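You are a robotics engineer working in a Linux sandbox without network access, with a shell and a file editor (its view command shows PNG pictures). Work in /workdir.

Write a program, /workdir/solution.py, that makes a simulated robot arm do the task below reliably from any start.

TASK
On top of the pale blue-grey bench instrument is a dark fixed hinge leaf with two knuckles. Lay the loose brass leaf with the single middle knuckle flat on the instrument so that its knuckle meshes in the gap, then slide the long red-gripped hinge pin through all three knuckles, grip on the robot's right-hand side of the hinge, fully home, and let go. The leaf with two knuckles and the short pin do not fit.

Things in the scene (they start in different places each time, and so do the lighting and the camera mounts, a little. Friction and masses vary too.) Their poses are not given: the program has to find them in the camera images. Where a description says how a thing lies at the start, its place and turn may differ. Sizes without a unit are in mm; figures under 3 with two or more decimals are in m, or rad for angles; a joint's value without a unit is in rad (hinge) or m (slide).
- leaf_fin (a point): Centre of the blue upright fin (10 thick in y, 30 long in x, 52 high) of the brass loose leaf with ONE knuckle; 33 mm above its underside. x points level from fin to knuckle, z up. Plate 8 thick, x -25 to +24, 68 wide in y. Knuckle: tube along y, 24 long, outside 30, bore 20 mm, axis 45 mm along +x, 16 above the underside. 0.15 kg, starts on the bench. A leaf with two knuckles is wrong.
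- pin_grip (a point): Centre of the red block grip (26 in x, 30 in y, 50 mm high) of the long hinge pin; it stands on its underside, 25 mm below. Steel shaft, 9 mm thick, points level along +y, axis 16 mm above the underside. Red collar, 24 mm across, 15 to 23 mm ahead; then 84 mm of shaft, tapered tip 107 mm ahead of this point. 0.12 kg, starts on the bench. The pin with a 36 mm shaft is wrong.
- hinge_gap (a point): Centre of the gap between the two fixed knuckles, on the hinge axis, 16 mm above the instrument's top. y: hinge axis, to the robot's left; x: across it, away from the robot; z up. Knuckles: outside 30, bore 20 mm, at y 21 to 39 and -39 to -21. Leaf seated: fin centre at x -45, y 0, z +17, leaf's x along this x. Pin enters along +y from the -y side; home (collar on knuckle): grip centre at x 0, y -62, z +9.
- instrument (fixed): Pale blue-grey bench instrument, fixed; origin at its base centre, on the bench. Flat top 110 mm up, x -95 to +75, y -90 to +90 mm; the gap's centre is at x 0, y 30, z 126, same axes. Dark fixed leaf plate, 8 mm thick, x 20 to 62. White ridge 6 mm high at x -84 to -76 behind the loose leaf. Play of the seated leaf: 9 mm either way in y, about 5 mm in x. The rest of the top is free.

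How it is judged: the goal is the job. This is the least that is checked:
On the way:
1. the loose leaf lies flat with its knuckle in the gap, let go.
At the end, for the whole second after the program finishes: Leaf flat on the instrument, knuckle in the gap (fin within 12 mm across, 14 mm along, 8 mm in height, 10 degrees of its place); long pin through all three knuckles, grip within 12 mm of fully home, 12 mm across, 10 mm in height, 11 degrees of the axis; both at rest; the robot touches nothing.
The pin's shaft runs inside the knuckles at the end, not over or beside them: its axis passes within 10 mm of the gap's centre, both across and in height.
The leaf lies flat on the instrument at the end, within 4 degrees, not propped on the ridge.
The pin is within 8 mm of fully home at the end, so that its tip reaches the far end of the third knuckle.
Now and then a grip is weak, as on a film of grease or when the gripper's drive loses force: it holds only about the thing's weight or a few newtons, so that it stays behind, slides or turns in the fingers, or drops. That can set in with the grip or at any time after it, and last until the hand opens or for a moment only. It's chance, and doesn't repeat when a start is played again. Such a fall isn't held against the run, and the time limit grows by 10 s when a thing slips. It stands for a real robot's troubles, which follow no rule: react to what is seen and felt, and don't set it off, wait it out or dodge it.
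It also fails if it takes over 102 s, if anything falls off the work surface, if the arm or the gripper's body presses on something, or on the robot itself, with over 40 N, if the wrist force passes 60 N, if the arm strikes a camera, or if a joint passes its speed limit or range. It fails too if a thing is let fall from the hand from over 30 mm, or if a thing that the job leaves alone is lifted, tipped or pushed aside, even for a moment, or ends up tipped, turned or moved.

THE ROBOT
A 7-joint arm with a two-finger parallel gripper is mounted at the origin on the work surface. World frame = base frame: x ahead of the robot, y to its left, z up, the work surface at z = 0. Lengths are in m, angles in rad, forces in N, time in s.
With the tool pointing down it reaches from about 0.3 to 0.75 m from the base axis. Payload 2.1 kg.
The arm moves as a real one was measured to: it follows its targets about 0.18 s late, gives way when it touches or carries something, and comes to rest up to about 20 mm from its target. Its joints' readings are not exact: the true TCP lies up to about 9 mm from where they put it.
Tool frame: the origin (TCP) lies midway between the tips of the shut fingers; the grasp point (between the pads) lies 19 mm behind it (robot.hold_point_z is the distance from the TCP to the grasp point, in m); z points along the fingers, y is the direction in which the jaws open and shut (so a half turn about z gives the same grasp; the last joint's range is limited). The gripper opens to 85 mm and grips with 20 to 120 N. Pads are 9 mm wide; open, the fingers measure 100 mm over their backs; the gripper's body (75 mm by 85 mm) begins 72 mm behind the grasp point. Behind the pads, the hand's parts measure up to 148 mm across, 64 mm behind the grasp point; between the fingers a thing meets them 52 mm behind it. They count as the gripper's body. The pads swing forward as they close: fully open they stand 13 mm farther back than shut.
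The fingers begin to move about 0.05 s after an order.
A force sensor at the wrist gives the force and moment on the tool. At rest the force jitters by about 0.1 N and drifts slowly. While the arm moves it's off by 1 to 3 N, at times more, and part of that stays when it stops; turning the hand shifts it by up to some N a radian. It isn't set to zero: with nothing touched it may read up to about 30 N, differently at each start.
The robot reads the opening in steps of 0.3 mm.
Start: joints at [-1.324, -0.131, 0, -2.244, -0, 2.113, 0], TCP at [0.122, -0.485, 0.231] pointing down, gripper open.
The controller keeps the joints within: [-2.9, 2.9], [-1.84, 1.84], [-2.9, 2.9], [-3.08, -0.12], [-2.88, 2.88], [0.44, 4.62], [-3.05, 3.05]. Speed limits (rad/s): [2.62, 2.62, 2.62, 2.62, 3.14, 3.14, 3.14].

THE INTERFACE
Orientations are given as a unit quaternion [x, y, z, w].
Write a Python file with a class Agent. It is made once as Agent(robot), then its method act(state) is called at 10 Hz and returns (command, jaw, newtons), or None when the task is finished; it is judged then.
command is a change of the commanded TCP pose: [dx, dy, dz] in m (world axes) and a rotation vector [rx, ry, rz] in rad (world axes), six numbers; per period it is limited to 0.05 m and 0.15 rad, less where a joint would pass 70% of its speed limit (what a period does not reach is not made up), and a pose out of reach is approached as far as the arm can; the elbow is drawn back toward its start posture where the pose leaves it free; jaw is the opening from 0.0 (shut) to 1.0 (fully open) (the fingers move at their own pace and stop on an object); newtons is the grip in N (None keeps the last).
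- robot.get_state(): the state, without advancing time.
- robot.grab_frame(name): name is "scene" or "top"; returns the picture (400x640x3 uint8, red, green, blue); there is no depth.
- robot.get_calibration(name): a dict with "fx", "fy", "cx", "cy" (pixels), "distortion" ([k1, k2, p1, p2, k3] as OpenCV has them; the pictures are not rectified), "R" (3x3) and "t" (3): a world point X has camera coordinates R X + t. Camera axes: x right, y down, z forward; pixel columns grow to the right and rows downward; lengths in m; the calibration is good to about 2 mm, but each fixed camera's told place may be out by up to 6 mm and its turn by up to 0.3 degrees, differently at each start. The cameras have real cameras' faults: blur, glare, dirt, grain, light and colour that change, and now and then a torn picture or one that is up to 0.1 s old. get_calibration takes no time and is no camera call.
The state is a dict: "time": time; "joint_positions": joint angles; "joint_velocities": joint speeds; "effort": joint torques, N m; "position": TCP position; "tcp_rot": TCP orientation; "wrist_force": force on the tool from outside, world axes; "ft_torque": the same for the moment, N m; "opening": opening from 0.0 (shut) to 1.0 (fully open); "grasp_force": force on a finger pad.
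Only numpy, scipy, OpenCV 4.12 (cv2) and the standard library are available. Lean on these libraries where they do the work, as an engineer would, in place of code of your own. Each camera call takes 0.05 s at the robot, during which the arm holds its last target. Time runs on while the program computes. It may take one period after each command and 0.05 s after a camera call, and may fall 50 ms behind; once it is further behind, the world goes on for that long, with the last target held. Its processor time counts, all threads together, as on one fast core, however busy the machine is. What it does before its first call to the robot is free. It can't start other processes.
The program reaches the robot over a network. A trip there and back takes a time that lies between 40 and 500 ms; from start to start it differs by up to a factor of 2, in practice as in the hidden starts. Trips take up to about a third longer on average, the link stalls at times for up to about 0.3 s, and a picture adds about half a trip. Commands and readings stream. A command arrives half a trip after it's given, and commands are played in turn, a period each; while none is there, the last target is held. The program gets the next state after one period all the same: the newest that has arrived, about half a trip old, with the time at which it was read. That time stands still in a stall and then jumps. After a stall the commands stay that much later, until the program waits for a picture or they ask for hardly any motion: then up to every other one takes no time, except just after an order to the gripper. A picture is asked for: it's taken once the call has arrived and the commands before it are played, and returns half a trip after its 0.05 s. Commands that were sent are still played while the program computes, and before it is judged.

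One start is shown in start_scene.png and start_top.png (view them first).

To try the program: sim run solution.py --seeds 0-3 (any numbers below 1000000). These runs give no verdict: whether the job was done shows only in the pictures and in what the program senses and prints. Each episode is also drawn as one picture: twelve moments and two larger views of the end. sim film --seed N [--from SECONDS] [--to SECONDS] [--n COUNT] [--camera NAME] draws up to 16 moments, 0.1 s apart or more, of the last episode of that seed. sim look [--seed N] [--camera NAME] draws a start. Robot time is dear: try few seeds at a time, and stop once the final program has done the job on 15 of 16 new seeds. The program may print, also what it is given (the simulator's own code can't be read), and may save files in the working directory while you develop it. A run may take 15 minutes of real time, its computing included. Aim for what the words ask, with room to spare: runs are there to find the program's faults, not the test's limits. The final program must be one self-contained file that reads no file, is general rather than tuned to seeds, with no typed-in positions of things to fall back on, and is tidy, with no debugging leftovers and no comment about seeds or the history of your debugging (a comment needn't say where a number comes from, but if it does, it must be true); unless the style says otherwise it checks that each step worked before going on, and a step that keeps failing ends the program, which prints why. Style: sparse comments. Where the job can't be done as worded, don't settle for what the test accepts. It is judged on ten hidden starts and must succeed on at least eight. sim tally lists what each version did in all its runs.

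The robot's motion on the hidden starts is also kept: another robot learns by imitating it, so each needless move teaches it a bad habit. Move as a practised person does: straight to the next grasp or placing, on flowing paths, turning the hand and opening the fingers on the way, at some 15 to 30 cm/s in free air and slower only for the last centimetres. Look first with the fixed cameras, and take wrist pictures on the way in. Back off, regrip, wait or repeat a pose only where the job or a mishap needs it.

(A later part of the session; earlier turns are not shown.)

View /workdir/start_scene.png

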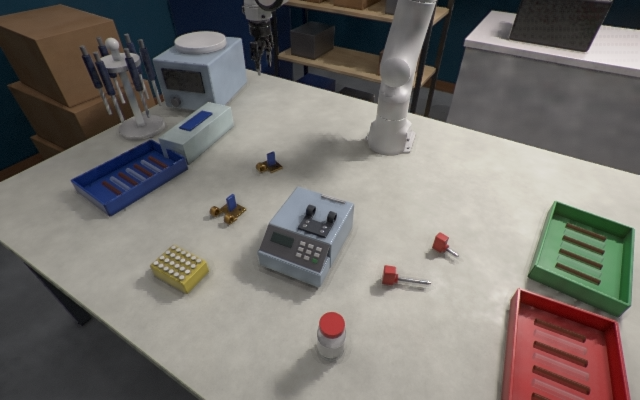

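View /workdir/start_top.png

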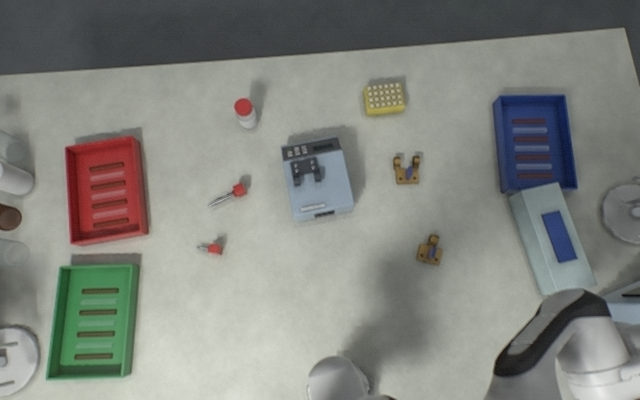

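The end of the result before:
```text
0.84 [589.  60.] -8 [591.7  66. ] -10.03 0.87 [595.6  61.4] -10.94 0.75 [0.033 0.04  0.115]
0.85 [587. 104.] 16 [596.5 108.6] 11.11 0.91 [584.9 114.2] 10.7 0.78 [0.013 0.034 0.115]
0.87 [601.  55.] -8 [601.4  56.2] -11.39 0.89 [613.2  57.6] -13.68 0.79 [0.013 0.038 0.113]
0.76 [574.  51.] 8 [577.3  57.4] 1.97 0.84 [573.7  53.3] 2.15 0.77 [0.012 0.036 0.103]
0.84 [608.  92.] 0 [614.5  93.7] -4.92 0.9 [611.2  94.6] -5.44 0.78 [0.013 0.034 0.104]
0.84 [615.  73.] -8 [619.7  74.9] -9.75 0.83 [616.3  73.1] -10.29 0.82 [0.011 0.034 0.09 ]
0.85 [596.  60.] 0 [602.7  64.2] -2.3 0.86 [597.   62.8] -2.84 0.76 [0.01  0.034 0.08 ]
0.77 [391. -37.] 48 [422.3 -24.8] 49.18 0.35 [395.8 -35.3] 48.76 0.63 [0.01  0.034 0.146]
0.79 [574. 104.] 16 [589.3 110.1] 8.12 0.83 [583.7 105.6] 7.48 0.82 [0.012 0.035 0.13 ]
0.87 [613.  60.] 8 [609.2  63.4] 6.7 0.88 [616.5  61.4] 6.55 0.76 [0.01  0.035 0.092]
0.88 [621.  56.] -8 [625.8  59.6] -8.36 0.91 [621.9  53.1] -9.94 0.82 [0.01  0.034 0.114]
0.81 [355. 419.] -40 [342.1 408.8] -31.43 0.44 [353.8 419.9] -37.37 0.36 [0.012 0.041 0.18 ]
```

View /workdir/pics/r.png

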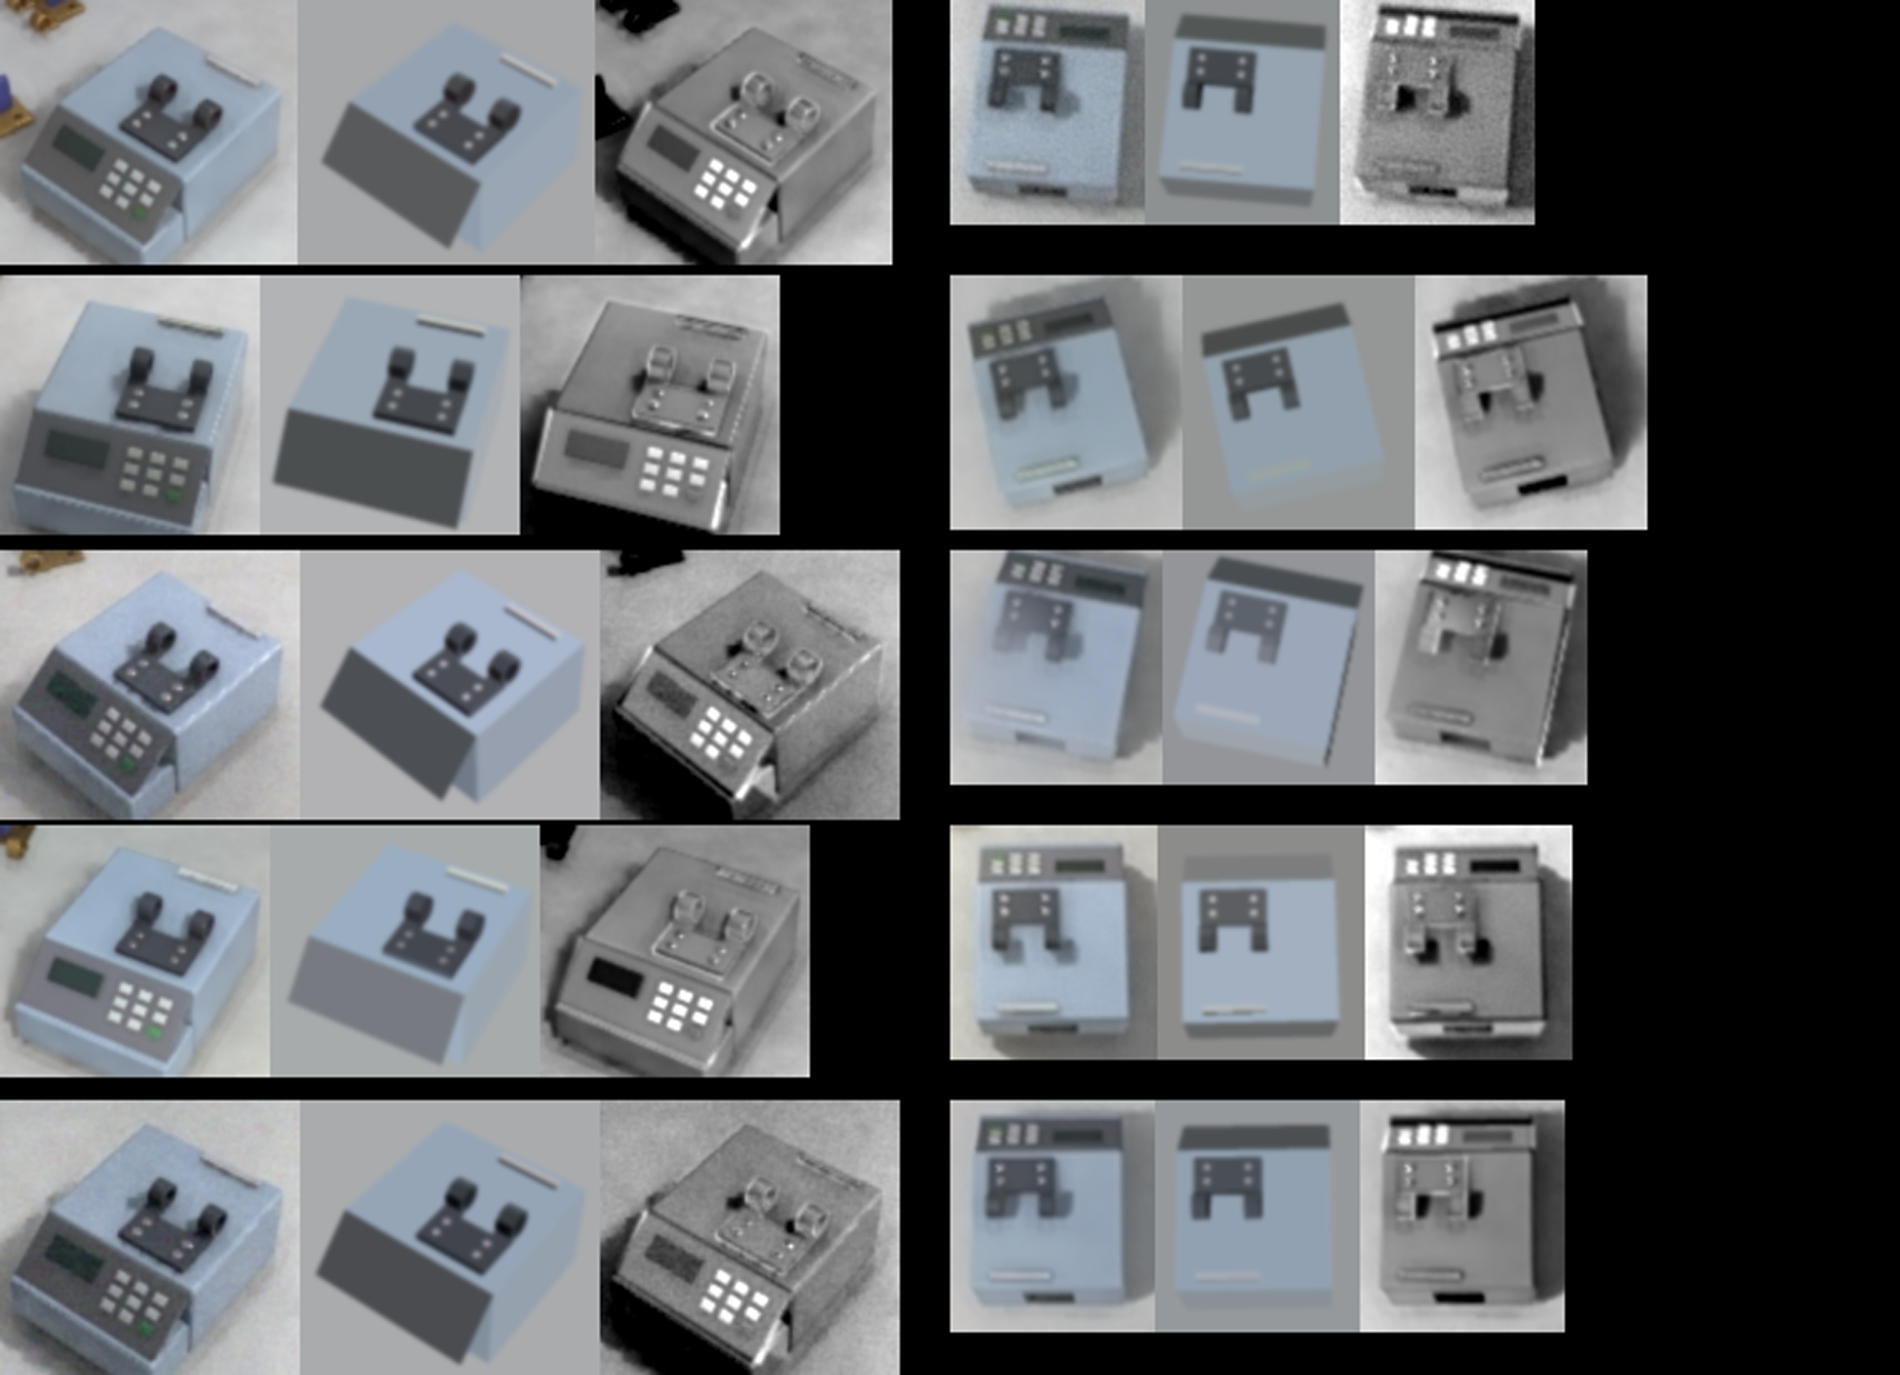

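```bash
cd /workdir/dev; python3 - <<'E'
s=open('vis.py').read()
old=s[s.index('def find_instrument'):]
new='''def find_instrument(views):
    """Correlate the instrument's top with the views as seen from straight above."""
    cell, half = 4 * MM, 120
    offsets = np.arange(-half, half + 1) * cell
    centre = np.array([0.5, 0, TOP + 5 * MM])
    grid = centre + np.stack(np.meshgrid(offsets, offsets, [0]), -1).reshape(-1, 3)
    plan = 0
    for view in views:
        uv = view.camera.project(grid).reshape(2 * half + 1, -1, 2).astype(np.float32)
        plan = plan + cv2.remap(view.image[..., 0].copy(), uv, None, cv2.INTER_LINEAR, borderMode=cv2.BORDER_REPLICATE)
    x, y = np.meshgrid(np.arange(-60, 97, 4), np.arange(-112, 57, 4))
    plate = (x > 20) & (x < 62) & (abs(y) < 39)
    knuckles = (abs(x) <= 20) & (x > -15) & (abs(abs(y) - 30) < 9)
    template = soften(np.float32(plate | knuckles | (x > 75)), 1.0)
    plan, template = plan - soften(plan, 5), soften(template, 5) - template
    found = []
    for yaw in np.radians(np.arange(-48, 49, 6)):
        warp = cv2.getRotationMatrix2D((half, half), np.degrees(yaw), 1)
        score = cv2.matchTemplate(cv2.warpAffine(plan, warp, plan.shape), template, cv2.TM_CCOEFF_NORMED)
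        _, best, _, (col, row) = cv2.minMaxLoc(score)
        R = turn(yaw * Z)
        p = centre + R @ [offsets[col] - x.min() * MM, offsets[row] - y.min() * MM, 11 * MM]
        found.append((best, pose(p, R)))
    return max(found, key=lambda f: f[0])
'''
open('vis.py','w').write(s.replace(old,new))
E
cat > fitdims.py <<'E'
from common import load
from vis import *
import vis
D=load()
P0=dict(x0=76,z0=110,x1=125,z1=58,hw=88,xf=130,hf=55,d0=.25,d1=.7,dy0=-100,dy1=-42,k0=.22,kp=.25,ky=-10,kyp=21,ks=.075,kw=6,sx0=33,sx1=50,sy=24,sr=4,rl=36,so0=-58,so1=-2,sz0=20,sz1=70,blur=8.5,ph=39,sh=119)
step={k:(.02 if k in('d0','d1','k0','kp','ks') else 1.) for k in P0}
def build(p):
    g=type('g',(),p)
    def panel(shade,s,y):
        return [(np.array([[g.x0+(g.x1-g.x0)*a,b,g.z0+(g.z1-g.z0)*a] for a,b in((s[0],y[0]),(s[1],y[0]),(s[1],y[1]),(s[0],y[1]))]),shade)]
    f=panel(('panel',0),(0,1),(-30-g.hw,-30+g.hw))+panel(('dark','display'),(g.d0,g.d1),(g.dy0,g.dy1))
    for i in range(3):
        for j in range(3):
            s=g.k0+g.kp*i;y=g.ky+g.kyp*j
            f+=panel(('white','key') if i+j<4 else('panel','green'),(s-g.ks,s+g.ks),(y-g.kw,y+g.kw))
    plate = box('dark', (20, 62), (-g.ph, g.ph), (110, 118))
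    for x in (g.sx0,g.sx1):
        plate += spot('white', x, -g.sy, g.sh, g.sr) + spot('white', x, g.sy, g.sh, g.sr)
    kn = ((-39, -21), (21, 39))
    sock=box('panel',(-96,-95),(g.so0,g.so1),(g.sz0,g.sz1))[:1]
    return Shape([box('case', (-95, 75), (-120, 60), (0, 110))+sock,box('case',(75,g.xf),(-120,60),(0,g.hf))], [f],
                 [box('dark', (9, 20), y, (110, 118)) for y in kn],
                 [plate, box('white', (-84, -76), (-g.rl, g.rl), (110, 116))],
                 [rod('dark', 0, y, 126, 15, bore=10) for y in kn], origin=(0, 0, 126))
S=[]
for d in D:
    V=[View(Camera(d['cal'][n]),d['im'][n]) for n in('scene','top')]
    s,T=find_instrument(V);print(round(s,2),T[:2,3])
    S+=[[Patch(v,build(P0),T),T] for v in V]
P=dict(P0)
for it in range(10):
    sh=build(P);Patch.BLUR=P['blur']/10
    for s in S: s[0].shape=sh; s[1]=refine([s[0]],s[1],ON_SURFACE); s[0].compare(s[1])
    keys=list(P);H=np.eye(len(keys))*30.;g=np.zeros(len(keys))
    alt=[[(build({**P,k:P[k]+sg*step[k]}),(P['blur']+sg*(k=='blur'))/10) for sg in(1,-1)] for k in keys]
    for p,T in S:
        J=np.array([(develop(p.camera.paint(a[0],T,p.window),p.palette,a[1])-develop(p.camera.paint(b[0],T,p.window),p.palette,b[1])).ravel()/2 for a,b in alt])
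        Jw=J*np.repeat(p.trust,3)/p.noise;H+=Jw@J.T;g+=Jw@p.error.ravel()
    dx=np.linalg.solve(H,g)*1.5
    for k,v in zip(keys,dx):P[k]+=v*step[k]
    print(np.mean([s[0].match for s in S]))
print({k:round(float(v),2) for k,v in P.items()})
print(np.round([np.degrees(yaw_of(S[i][1])-yaw_of(S[i+1][1])) for i in range(0,24,2)],2))
def unopp(im): return np.clip(cv2.transform(im.astype(np.float32),np.linalg.inv(OPPONENT))*185,0,255).astype(np.uint8)[...,::-1]
tiles=[]
for p,T in S[:8]:
        t=np.hstack([unopp(p.image),unopp(p.drawn),np.clip(128+p.error.reshape(p.image.shape)[...,:1].repeat(3,2)*900,0,255).astype(np.uint8)])
        c=np.zeros((120,380,3),np.uint8);c[:t.shape[0],:t.shape[1]]=t[:120,:380];tiles.append(c)
cv2.imwrite('../pics/r.png',cv2.resize(np.vstack([np.hstack(tiles[i:i+2]) for i in range(0,8,2)]),None,fx=2.5,fy=2.5,interpolation=cv2.INTER_CUBIC))
E
OMP_NUM_THREADS=1 python3 fitdims.py
```

View /workdir/pics/r.png

```text
0.69 [0.59488474 0.06161887]
0.61 [0.58426911 0.10308597]
0.67 [0.60579087 0.05521134]
0.71 [0.5749625  0.05212124]
0.7 [0.61430124 0.09255932]
0.67 [0.61777428 0.073111  ]
0.65 [0.6   0.064]
0.71 [0.6032032  0.10176983]
0.57 [0.58899934 0.10990504]
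0.74 [0.61432526 0.06028047]
0.7 [0.62247248 0.05550219]
0.53 [0.58089768 0.07277064]
0.8513925
0.8832411
0.89236313
0.89497536
0.89605933
0.89671564
0.897186
0.89742476
0.89767075
0.8978707
{'x0': 72.44, 'z0': 110.12, 'x1': 131.36, 'z1': 67.63, 'hw': 87.88, 'xf': 137.78, 'hf': 66.27, 'd0': 0.22, 'd1': 0.56, 'dy0': -94.92, 'dy1': -35.55, 'k0': 0.26, 'kp': 0.21, 'ky': -10.34, 'kyp': 22.15, 'ks': 0.05, 'kw': 5.66, 'sx0': 32.36, 'sx1': 48.44, 'sy': 23.59, 'sr': 3.56, 'rl': 35.21, 'so0': -59.3, 'so1': 0.17, 'sz0': 25.46, 'sz1': 80.97, 'blur': 13.73, 'ph': 39.02, 'sh': 119.09}
[ 0.36  0.01  1.7  -0.22  0.06  0.44  0.08 -0.52  1.02  0.11  0.67  0.74]
```

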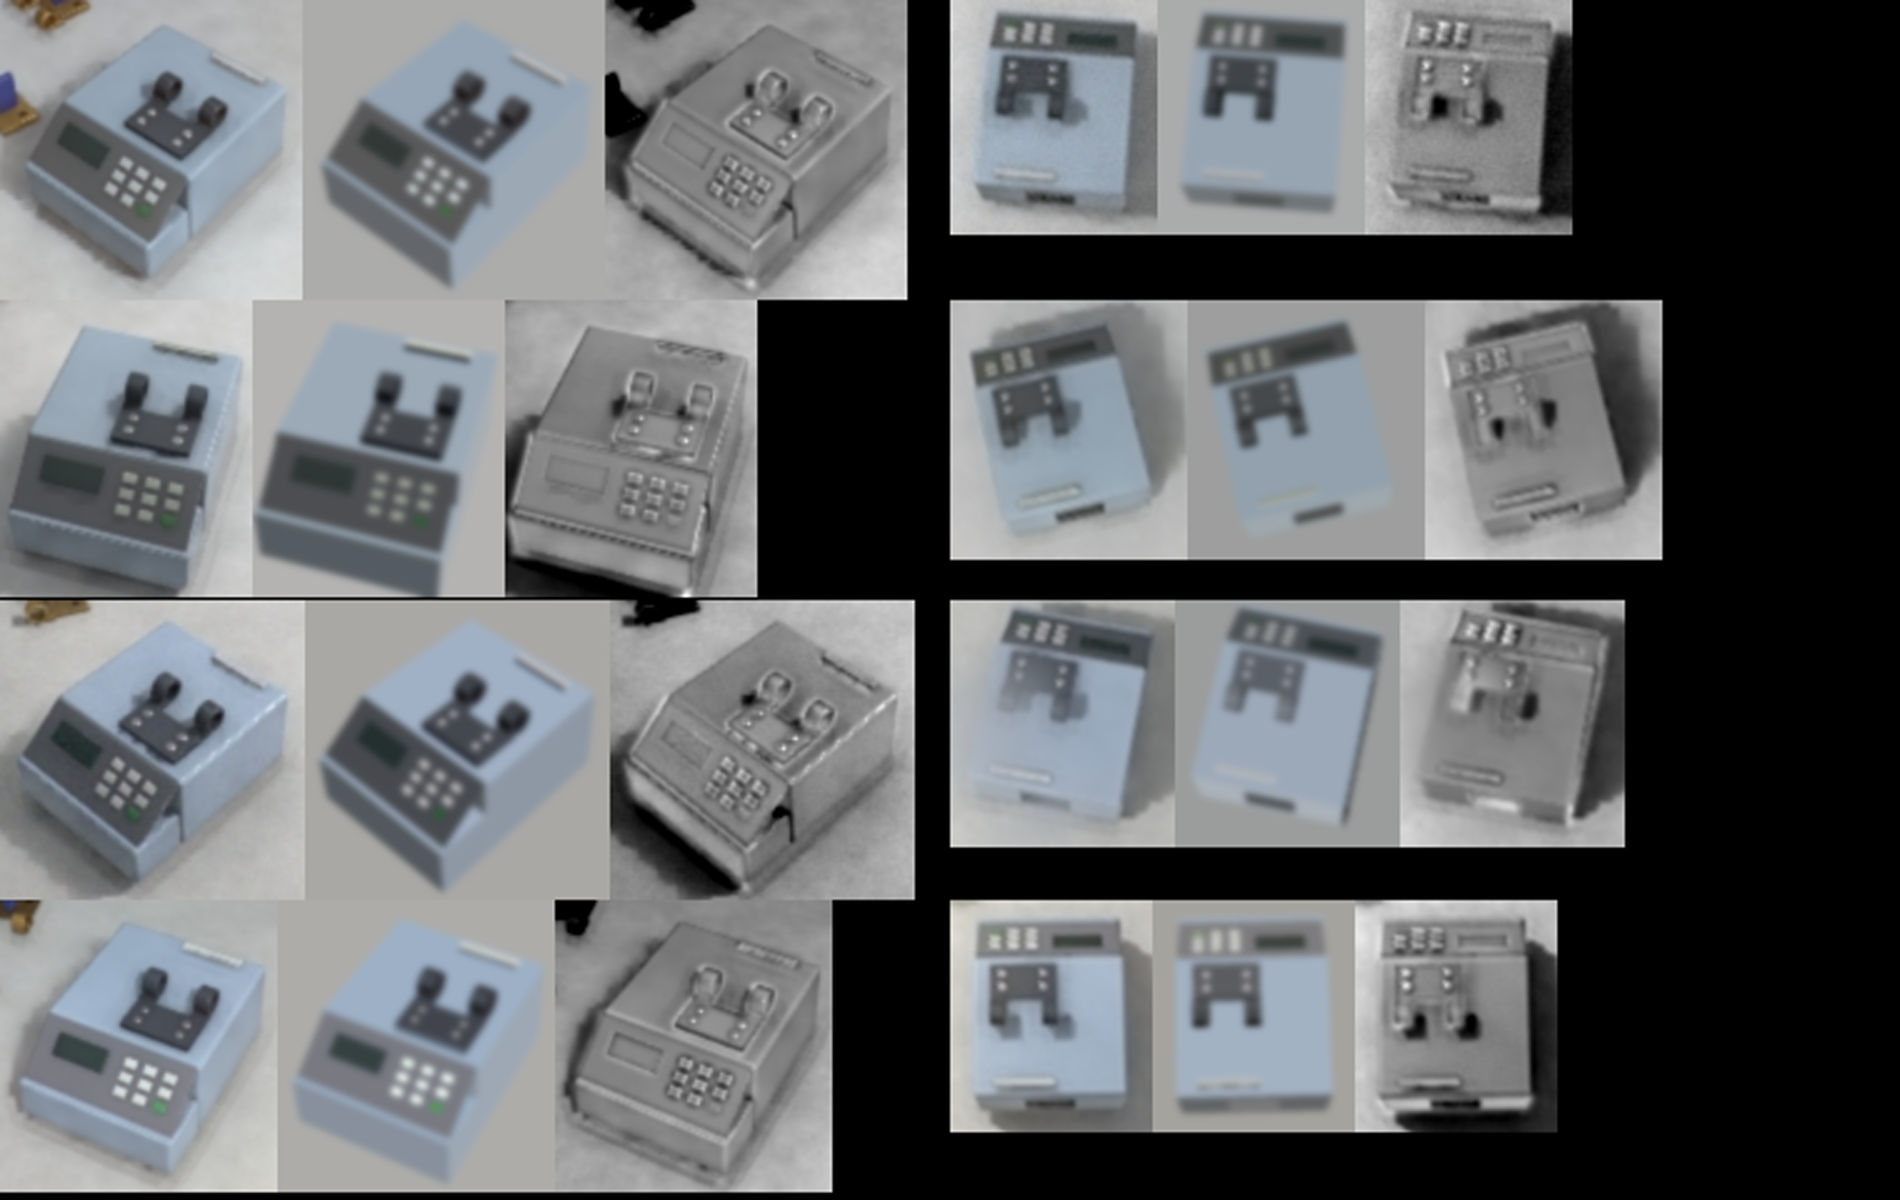

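```bash
cd /workdir/dev; python3 - <<'E'
s=open('vis.py').read()
s=s.replace("def __init__(self, *layers, origin=(0, 0, 0)):\n","def __init__(self, *layers, origin, outlined=True):\n        self.outlined = outlined\n")
s=s.replace("near = np.minimum(soften(1 - share[..., 0], 2.0) * 12, 1)","""if self.shape.outlined:
            near = np.minimum(soften(1 - share[..., 0], 2.0) * 12, 1)
        else:
            near = np.maximum(1 - 10 * share[..., 0], 0)""")
s=s.replace("""            square = np.sum(self.error ** 2, 1)
""","""            if not self.shape.outlined:
                spread = weight.reshape(h, w, 1)
                haze = soften(self.error.reshape(h, w, 3) * spread, 4) / (soften(spread, 4) + 1e-3)
                self.error -= haze.reshape(-1, 3)
            square = np.sum(self.error ** 2, 1)
""")
open('vis.py','w').write(s)
s=open('fitdims.py').read()
s=s.replace("[box('case', (-95, 75), (-120, 60), (0, 110))+sock,box('case',(75,g.xf),(-120,60),(0,g.hf))]","[box('case', (-95, 75), (-120, 60), (0, 110))[5:]]").replace("origin=(0, 0, 126))","origin=(0, 0, 126),outlined=False)")
s=s.replace("x0=76,z0=110,x1=125,z1=58,hw=88,xf=130,hf=55,d0=.25,d1=.7,dy0=-100,dy1=-42,k0=.22,kp=.25,ky=-10,kyp=21,ks=.075","x0=73,z0=110,z1=68,d0=.22,d1=.56,dy0=-95,dy1=-36,k0=.26,kp=.21,ky=-10,kyp=22,ks=.055").replace("so0=-58,so1=-2,sz0=20,sz1=70,","").replace("g.x1","131").replace("g.hw","88")
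s=s.replace("    sock=box('panel',(-96,-95),(g.so0,g.so1),(g.sz0,g.sz1))[:1]\n","").replace("for k,v in zip(keys,dx):P[k]+=v*step[k]","for k,v in zip(keys,dx):P[k]+=v*step[k]*(k!='blur')")
open('fitdims.py','w').write(s)
E
OMP_NUM_THREADS=1 python3 fitdims.py | tail -3
```

View /workdir/pics/r.png

```text
0.98968154
{'x0': 72.48, 'z0': 109.69, 'z1': 70.19, 'd0': 0.22, 'd1': 0.58, 'dy0': -95.38, 'dy1': -35.25, 'k0': 0.28, 'kp': 0.21, 'ky': -10.29, 'kyp': 21.98, 'ks': 0.06, 'kw': 6.34, 'sx0': 32.83, 'sx1': 48.87, 'sy': 23.92, 'sr': 4.81, 'rl': 35.2, 'blur': 8.5, 'ph': 38.71, 'sh': 119.14}
[-0.15 -0.16  0.15 -0.35  0.19  0.41 -0.32 -0.73  0.31 -0.08  0.04  0.11]
```

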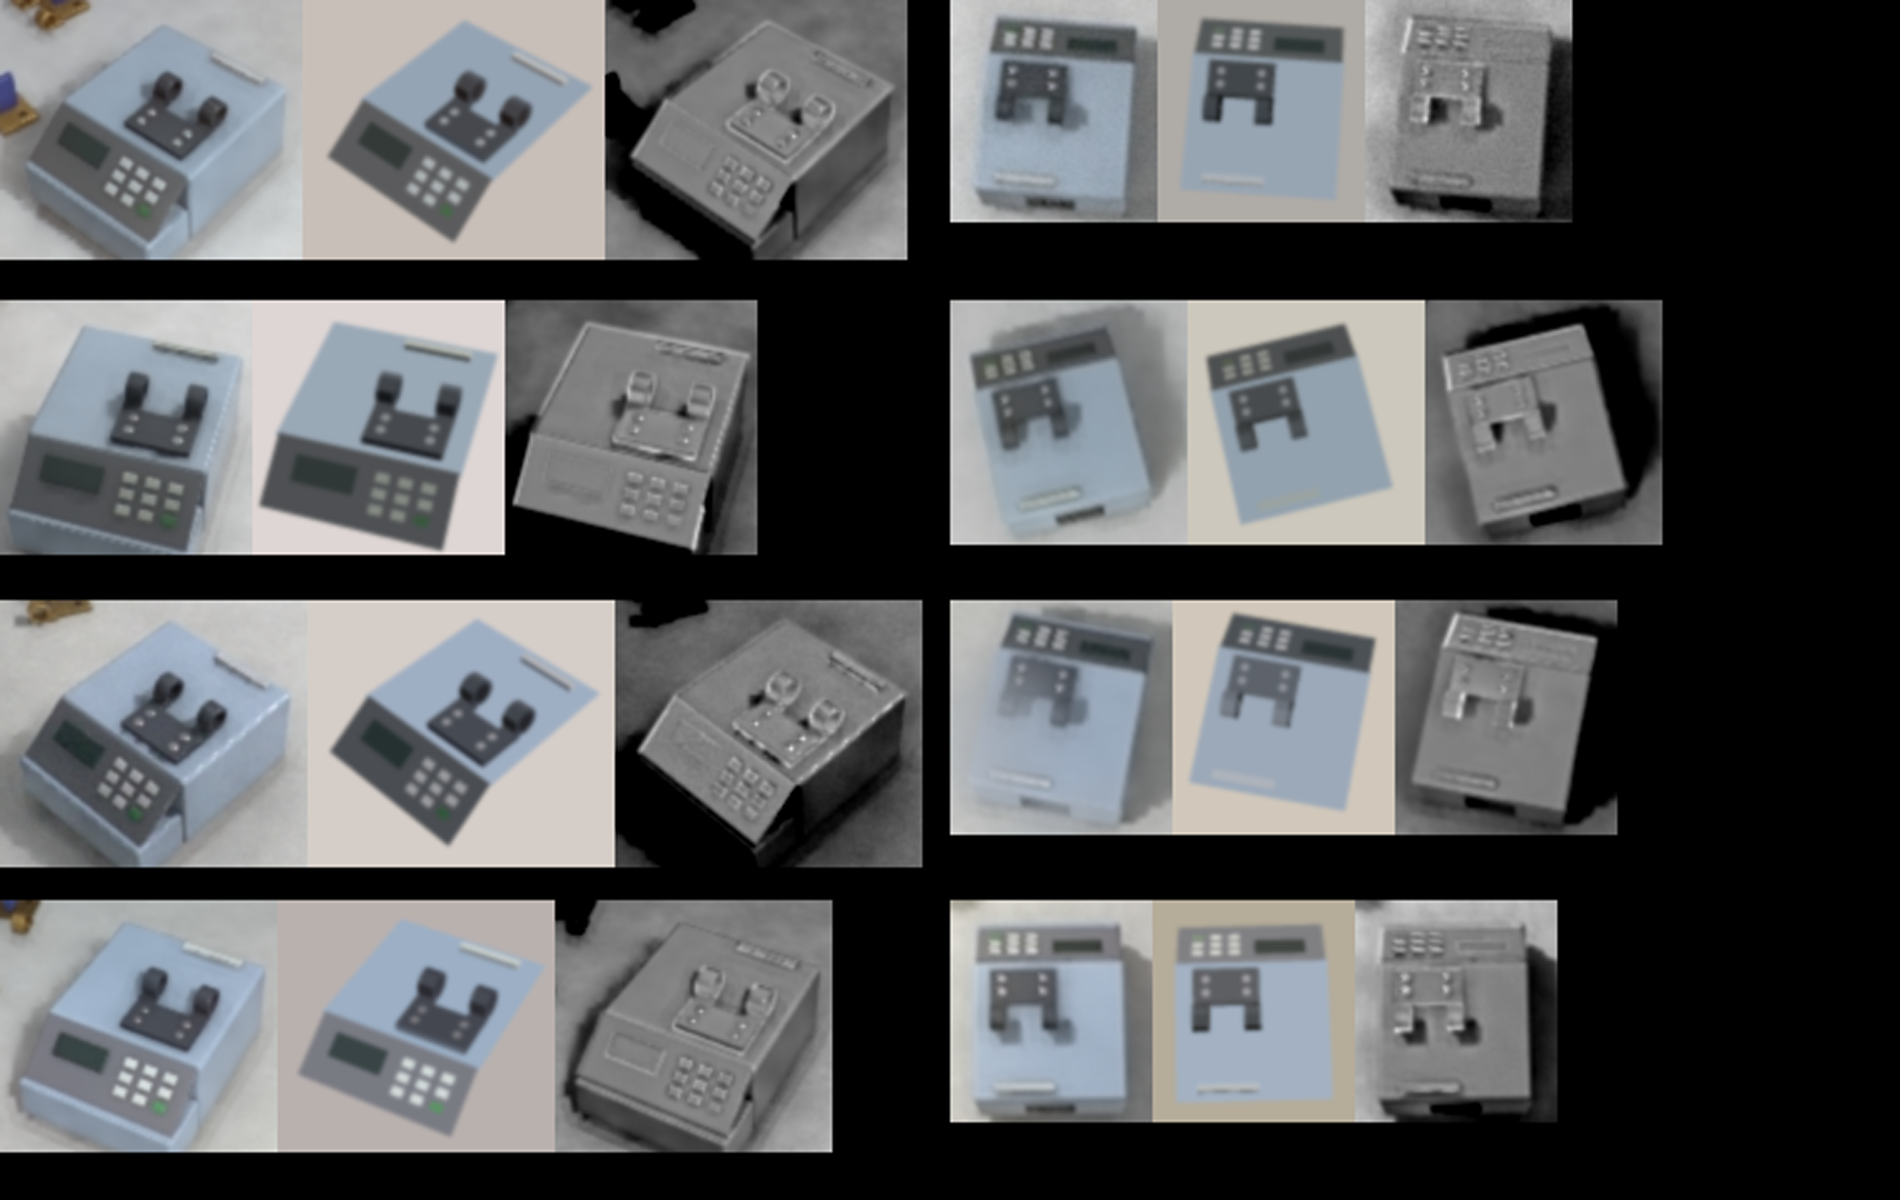

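```bash
cd /workdir/dev; python3 - <<'E'
s=open('vis.py').read()
old=s[s.index('def instrument_shape'):s.index('LEAF, WRONG_LEAF')]
new='''def instrument_shape():
    def on_panel(shade, down, y):
        corners = ((down[0], y[0]), (down[1], y[0]), (down[1], y[1]), (down[0], y[1]))
        return [(np.array([[72.5 + 58.5 * s, at, 109.7 - 39.5 * s] for s, at in corners]), shade)]
    panel = on_panel(('panel', 0), (0, 1), (-118, 58)) + on_panel(('dark', 'display'), (0.22, 0.58), (-95.4, -35.3))
    for row, col in np.ndindex(3, 3):
        s, y = 0.28 + 0.21 * row, -10.3 + 22 * col
        panel += on_panel(('white', 'green' if row + col == 4 else 'key'), (s - 0.06, s + 0.06), (y - 6.3, y + 6.3))
    plate = box('dark', (20, 62), (-39, 39), (110, 118))
    for x in (33, 49):
        plate += spot('white', x, -24, 119, 4.8) + spot('white', x, 24, 119, 4.8)
    knuckles = ((-39, -21), (21, 39))
    return Shape([box('case', (-95, 75), (-120, 60), (0, 110))[5:]], [panel],
                 [box('dark', (9, 20), y, (110, 118)) for y in knuckles],
                 [plate, box('white', (-84, -76), (-35, 35), (110, 116))],
                 [rod('dark', 0, y, 126, 15, bore=10) for y in knuckles], origin=(0, 0, 126), outlined=False)


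'''
s=s.replace(old,new).replace("BLUR = 0.9","BLUR = 0.85")
s+='''

def tint(view, colour):
    a, b = view.image[..., 1], view.image[..., 2]
    measure = dict(red=a - 0.6 * abs(b - 0.55 * a), brass=b - 0.7 * abs(a - 0.35 * b) - 0.5 * abs(a), blue=-b - 0.12)[colour]
    return np.maximum(measure / (view.image[..., 0] + 0.2), 0)


def blobs(views, layers, count):
    """Places within reach where small patches of the given colours lie at the given heights."""
    xs, ys = np.arange(0.2, 0.8, 0.005), np.arange(-0.5, 0.5, 0.005)
    grid = np.stack(np.meshgrid(xs, ys, [0], indexing='ij'), -1).reshape(-1, 3)
    score = 1
    for colour, z, size in layers:
        plans = []
        for view in views:
            uv = view.camera.project(grid + z * Z).reshape(len(xs), -1, 2).astype(np.float32)
            plan = cv2.remap(tint(view, colour), uv, None, cv2.INTER_LINEAR)
            plan = cv2.morphologyEx(plan, cv2.MORPH_TOPHAT, np.ones((19, 19), np.uint8))
            plans.append(np.sqrt(soften(plan, size / 0.005) + 1e-4))
        score = score * np.prod(plans, axis=0)
    peaks = np.flatnonzero(score == ndimage.maximum_filter(score, 11))
    peaks = peaks[np.argsort(-score.ravel()[peaks])][:count]
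    return [(grid[i], score.flat[i] / score.max()) for i in peaks]


def best_turn(views, shape, point, rotations):
    """The best of the rotations by correlation of colours, and each view's pose for it."""
    palette = np.vstack([np.zeros(3), nominal(shape)])[:, 1:].astype(np.float32)
    found = []
    for R in rotations:
        T, total, poses = pose(point, R), 0, []
        for view in views:
            camera = view.camera
            inner, outer = (camera.window(apply(T, shape.points), m) for m in (3, 10))
            template = develop(camera.paint(shape, T, inner), palette, 1.0)
            score = cv2.matchTemplate(view.image[outer][..., 1:].copy(), template, cv2.TM_CCOEFF_NORMED)
            _, best, _, (col, row) = cv2.minMaxLoc(score)
            uv = camera.project(point)[0] + (outer[1].start + col - inner[1].start, outer[0].start + row - inner[0].start)
            poses.append(pose(camera.at_height(uv, point[2]), R))
            total += best / len(views)
        found.append((total, poses))
    return max(found, key=lambda f: f[0])


def yaws(step):
    return [turn(a * Z) for a in np.radians(np.arange(0, 360, step))]


def settle(views, shape, poses):
    patches = [Patch(view, shape, T) for view, T in zip(views, poses)]
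    poses = [refine([patch], T, ON_SURFACE) for patch, T in zip(patches, poses)]
    return np.mean([patch.match for patch in patches]), poses


def find_leaves(views):
    found = []
    for point, sc in blobs(views, [('brass', 0.008, 0.02), ('blue', 0.035, 0.008)], 3):
        fits = []
        for shape in (LEAF, WRONG_LEAF):
            score, poses = best_turn(views, shape, point + 0.033 * Z, yaws(20))
            fits.append((score,)+settle(views, shape, poses))
        found.append((sc,fits))
    return found


def shaft_trace(view, T):
    """How much thin structure shows along the line where a pin's shaft would be, at every turn."""
    angles = np.radians(np.arange(0, 360, 2))
    along = np.arange(32, 102, 5) * MM
    heading = np.stack([-np.sin(angles), np.cos(angles), 0 * angles], 1)
    points = T[:3, 3] - 9 * MM * Z + heading[:, None] * along[:, None]
    window = view.camera.window(points, 8)
    light = np.log(view.image[window][..., 0] + 0.05)
    smooth = ndimage.median_filter(light, 11)
    detail = soften(abs(light - smooth), 0.8) * (cv2.dilate(tint(view, 'red')[window], None, iterations=2) < 0.08)
    uv = view.camera.project(points) - (window[1].start, window[0].start)
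    trace = cv2.remap(detail, uv.reshape(len(angles), -1, 2).astype(np.float32), None, cv2.INTER_LINEAR)
    return angles, np.sqrt(trace)


def find_pins(views):
    found = []
    for point, sc in blobs(views, [('red', 0.03, 0.008)], 3):
        score, poses = best_turn(views, WRONG_PIN, point + 0.025 * Z, yaws(45))
        traces = [shaft_trace(view, T) for view, T in zip(views, poses)]
        trace = np.mean([t for _, t in traces], axis=0)
        trace = trace - np.median(trace)
        near, far = trace[:, :5].mean(1), trace[:, 7:].mean(1)
        i = np.argmax(near + np.minimum(near, far))
        poses = [pose(T[:3, 3], turn(traces[0][0][i] * Z)) for T in poses]
        found.append((sc, score, near[i], far[i], np.degrees(traces[0][0][i]), settle(views, PIN if far[i]>0.5*near[i] else WRONG_PIN, poses)))
    return found
'''
open('vis.py','w').write(s)
E
cat > t2.py <<'E'
from common import load
from vis import *
import time
np.set_printoptions(suppress=True,linewidth=200)
D=load()
def f(ps): return ' '.join('(%.0f %.0f %.1f)'%(U[0,3]*1e3,U[1,3]*1e3,np.degrees(yaw_of(U))) for U in ps)
for k,d in enumerate(D):
    V=[View(Camera(d['cal'][n]),d['im'][n][:1]) for n in('scene','top')]
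    s,T=find_instrument(V);print(k,'inst',f(settle(V,INSTRUMENT,[T,T])[1]))
    t0=time.process_time()
    for sc,fits in find_leaves(V):
        print('  L %.2f'%sc,[np.round(x[:2],2) for x in fits],f(max(fits,key=lambda x:x[1])[2]))
    t1=time.process_time()
    for x in find_pins(V): print('  P',np.round(x[:5],2),'%.2f'%x[5][0],f(x[5][1]))
    print('  t',round(t1-t0,2),round(time.process_time()-t1,2))
E
OMP_NUM_THREADS=1 python3 t2.py
```

```text
0 inst (592 67 -9.8) (596 61 -9.8)
  L 1.00 [array([0.77, 0.73]), array([0.95, 0.94])] (399 -247 -19.4) (400 -257 -20.4)
  L 0.17 [array([0.94, 0.92]), array([0.72, 0.71])] (606 -181 -20.9) (611 -190 -22.9)
  L 0.00 [array([0.36, 0.51]), array([0.31, 0.35])] (770 -211 -18.6) (827 -204 -12.8)
  P [ 1.    0.84  0.18  0.25 26.  ] 0.81 (526 372 31.4) (526 368 24.5)
  P [  0.93   0.87   0.15  -0.   340.  ] 0.89 (586 360 -14.4) (591 356 -13.9)
  P [  0.07   0.62   0.06   0.05 352.  ] 0.62 (639 -198 -6.3) (612 -165 -5.2)
  t 0.59 0.33
1 inst (595 108 12.2) (585 114 12.1)
  L 1.00 [array([0.75, 0.74]), array([0.93, 0.94])] (406 -256 4.8) (393 -252 2.8)
  L 0.58 [array([0.93, 0.95]), array([0.75, 0.71])] (627 -203 -2.0) (615 -198 -5.1)
  L 0.00 [array([0.46, 0.59]), array([0.48, 0.61])] (780 -210 2.2) (778 -202 1.5)
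  P [  1.     0.94   0.3    0.37 338.  ] 0.90 (591 322 -18.8) (578 329 -20.5)
  P [ 0.95  0.94  0.24  0.01 12.  ] 0.92 (453 364 13.1) (439 371 13.1)
  P [ 0.06  0.56  0.15  0.03 46.  ] 0.55 (660 -210 36.1) (647 -198 49.4)
  t 0.65 0.3
2 inst (602 56 -11.9) (614 58 -11.9)
  L 1.00 [array([0.93, 0.93]), array([0.78, 0.74])] (591 -311 13.6) (602 -308 12.1)
  L 0.24 [array([0.78, 0.77]), array([0.95, 0.94])] (412 -254 -38.9) (426 -250 -40.1)
  L 0.00 [array([0.49, 0.61]), array([0.47, 0.63])] (793 -251 -5.8) (806 -245 -6.3)
  P [ 1.    0.92  0.16  0.16 10.  ] 0.91 (411 314 13.2) (424 315 16.3)
  P [  0.97   0.92   0.18   0.01 344.  ] 0.90 (567 326 -5.7) (579 326 -12.5)
  P [  0.05   0.48   0.24   0.16 134.  ] 0.51 (631 -300 123.7) (631 -294 130.7)
  t 0.63 0.33
3 inst (577 58 2.5) (575 53 2.7)
  L 1.00 [array([0.76, 0.75]), array([0.95, 0.94])] (430 -286 18.0) (426 -293 17.2)
  L 0.23 [array([0.93, 0.95]), array([0.75, 0.75])] (586 -241 -15.0) (584 -248 -16.3)
  L 0.00 [array([0.54, 0.63]), array([0.56, 0.62])] (818 -272 169.8) (821 -272 173.3)
  P [  1.     0.94   0.16   0.   148.  ] 0.92 (412 388 147.3) (406 384 142.4)
  P [  0.88   0.94   0.22   0.22 358.  ] 0.91 (585 271 -9.2) (579 265 -6.4)
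  P [  0.07   0.6    0.15   0.1  148.  ] 0.58 (619 -255 161.7) (585 -222 151.1)
  t 0.65 0.32
4 inst (615 94 -4.8) (612 95 -5.0)
  L 1.00 [array([0.93, 0.94]), array([0.76, 0.76])] (332 -339 -21.0) (330 -332 -24.0)
  L 0.66 [array([0.81, 0.77]), array([0.91, 0.95])] (577 -280 -31.0) (573 -276 -32.6)
  L 0.00 [array([0.53, 0.56]), array([0.55, 0.6 ])] (760 -173 3.4) (764 -170 5.3)
  P [  1.     0.94   0.2    0.24 352.  ] 0.92 (538 268 -4.3) (534 268 -6.2)
  P [  0.89   0.94   0.26  -0.   350.  ] 0.92 (434 386 -1.6) (432 387 -5.3)
  P [  0.02   0.52   0.22   0.18 112.  ] 0.51 (371 -349 104.1) (361 -338 105.6)
  t 0.63 0.28
5 inst (619 74 -10.3) (618 73 -10.7)
  L 1.00 [array([0.74, 0.72]), array([0.9 , 0.93])] (424 -297 16.4) (420 -294 14.5)
  L 0.94 [array([0.92, 0.96]), array([0.74, 0.77])] (570 -365 -14.0) (565 -361 -16.8)
  L 0.04 [array([0.46, 0.51]), array([0.46, 0.54])] (807 -188 -27.7) (816 -187 -11.0)
  P [ 1.    0.96  0.24 -0.01 26.  ] 0.92 (590 319 28.7) (589 314 17.2)
  P [ 0.91  0.95  0.23  0.33 20.  ] 0.90 (487 261 20.5) (484 258 16.5)
  P [  0.05   0.57   0.27   0.09 262.  ] 0.65 (460 -306 -84.4) (454 -304 -102.9)
  t 0.58 0.3
6 inst (603 64 -2.8) (597 63 -2.5)
  L 1.00 [array([0.76, 0.75]), array([0.87, 0.94])] (637 -339 30.7) (630 -343 29.6)
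  L 0.17 [array([0.86, 0.94]), array([0.73, 0.7 ])] (467 -165 -5.8) (458 -167 -8.6)
  L 0.01 [array([0.43, 0.57]), array([0.47, 0.56])] (804 -230 32.5) (805 -229 17.0)
  P [  1.     0.91   0.3   -0.   352.  ] 0.84 (604 336 -4.2) (597 333 -10.3)
  P [  0.98   0.89   0.19   0.32 336.  ] 0.87 (540 330 -18.9) (532 326 -22.0)
  P [  0.26   0.6    0.02   0.01 122.  ] 0.62 (771 197 121.1) (822 226 127.8)
  t 0.65 0.28
7 inst (603 105 -6.9) (603 101 -6.4)
  L 1.00 [array([0.93, 0.96]), array([0.75, 0.74])] (526 -315 18.3) (530 -319 16.5)
  L 0.54 [array([0.78, 0.78]), array([0.91, 0.95])] (401 -252 -26.4) (405 -256 -26.0)
  L 0.00 [array([0.45, 0.53]), array([0.46, 0.53])] (801 -219 10.3) (806 -215 16.8)
  P [ 1.    0.95  0.14  0.23 20.  ] 0.93 (494 265 22.4) (492 260 22.7)
  P [  0.93   0.93   0.22   0.   340.  ] 0.92 (577 341 -22.4) (573 336 -24.9)
  P [  0.02   0.53   0.15   0.15 130.  ] 0.55 (564 -303 123.5) (562 -296 128.8)
  t 0.6 0.28
8 inst (590 109 7.0) (585 107 6.7)
  L 1.00 [array([0.89, 0.95]), array([0.73, 0.74])] (440 -238 -3.9) (435 -240 -6.2)
  L 0.69 [array([0.74, 0.73]), array([0.88, 0.94])] (612 -280 -4.2) (605 -283 -5.2)
  L 0.05 [array([0.44, 0.54]), array([0.4 , 0.48])] (799 -210 -123.2) (789 -230 -133.4)
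  P [ 1.    0.95  0.16 -0.    4.  ] 0.95 (615 328 6.8) (606 325 4.4)
  P [  0.88   0.94   0.16   0.24 346.  ] 0.92 (536 270 -13.0) (526 266 -11.5)
  P [  0.17   0.51   0.05   0.05 126.  ] 0.72 (756 164 140.6) (829 199 130.0)
  t 0.64 0.35
9 inst (609 64 7.6) (617 61 7.5)
  L 1.00 [array([0.94, 0.93]), array([0.78, 0.75])] (367 -360 22.4) (369 -367 21.5)
  L 0.23 [array([0.8 , 0.78]), array([0.95, 0.95])] (558 -306 -21.2) (563 -312 -22.2)
  L 0.00 [array([0.52, 0.53]), array([0.51, 0.62])] (798 -169 19.5) (804 -177 20.8)
  P [  1.     0.92   0.19  -0.   352.  ] 0.89 (613 353 3.8) (619 349 -5.2)
  P [  0.97   0.89   0.15   0.14 346.  ] 0.88 (545 284 -10.5) (550 282 -12.8)
  P [  0.06   0.56   0.23   0.21 124.  ] 0.56 (402 -349 121.6) (401 -347 125.6)
  t 0.58 0.27
10 inst (625 58 -8.6) (622 53 -8.8)
  L 1.00 [array([0.95, 0.93]), array([0.78, 0.74])] (508 -342 19.0) (502 -349 17.3)
  L 0.52 [array([0.78, 0.75]), array([0.94, 0.94])] (379 -277 -17.2) (374 -284 -18.5)
  L 0.00 [array([0.49, 0.61]), array([0.43, 0.6 ])] (821 -219 -118.0) (815 -242 -125.1)
  P [  1.     0.93   0.27   0.02 344.  ] 0.92 (593 327 -6.5) (588 321 -15.0)
  P [  0.9    0.93   0.36   0.4  340.  ] 0.89 (408 402 -14.0) (405 396 -18.1)
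  P [  0.09   0.58   0.15   0.04 302.  ] 0.53 (785 171 -50.8) (780 146 -70.5)
  t 0.57 0.29
11 inst (581 71 -11.7) (576 74 -11.8)
  L 1.00 [array([0.78, 0.73]), array([0.91, 0.93])] (572 -321 9.4) (568 -319 8.7)
  L 0.10 [array([0.93, 0.93]), array([0.75, 0.7 ])] (391 -353 -14.1) (386 -349 -18.3)
  L 0.00 [array([0.49, 0.66]), array([0.43, 0.54])] (780 -255 -119.6) (763 -278 -129.2)
  P [ 1.    0.93  0.2  -0.01 22.  ] 0.94 (621 355 25.4) (612 356 23.0)
  P [0.99 0.93 0.24 0.23 2.  ] 0.94 (403 420 7.3) (396 423 4.9)
  P [  0.05   0.57   0.05   0.04 318.  ] 0.35 (780 157 -35.9) (762 187 -59.6)
  t 0.53 0.29
```

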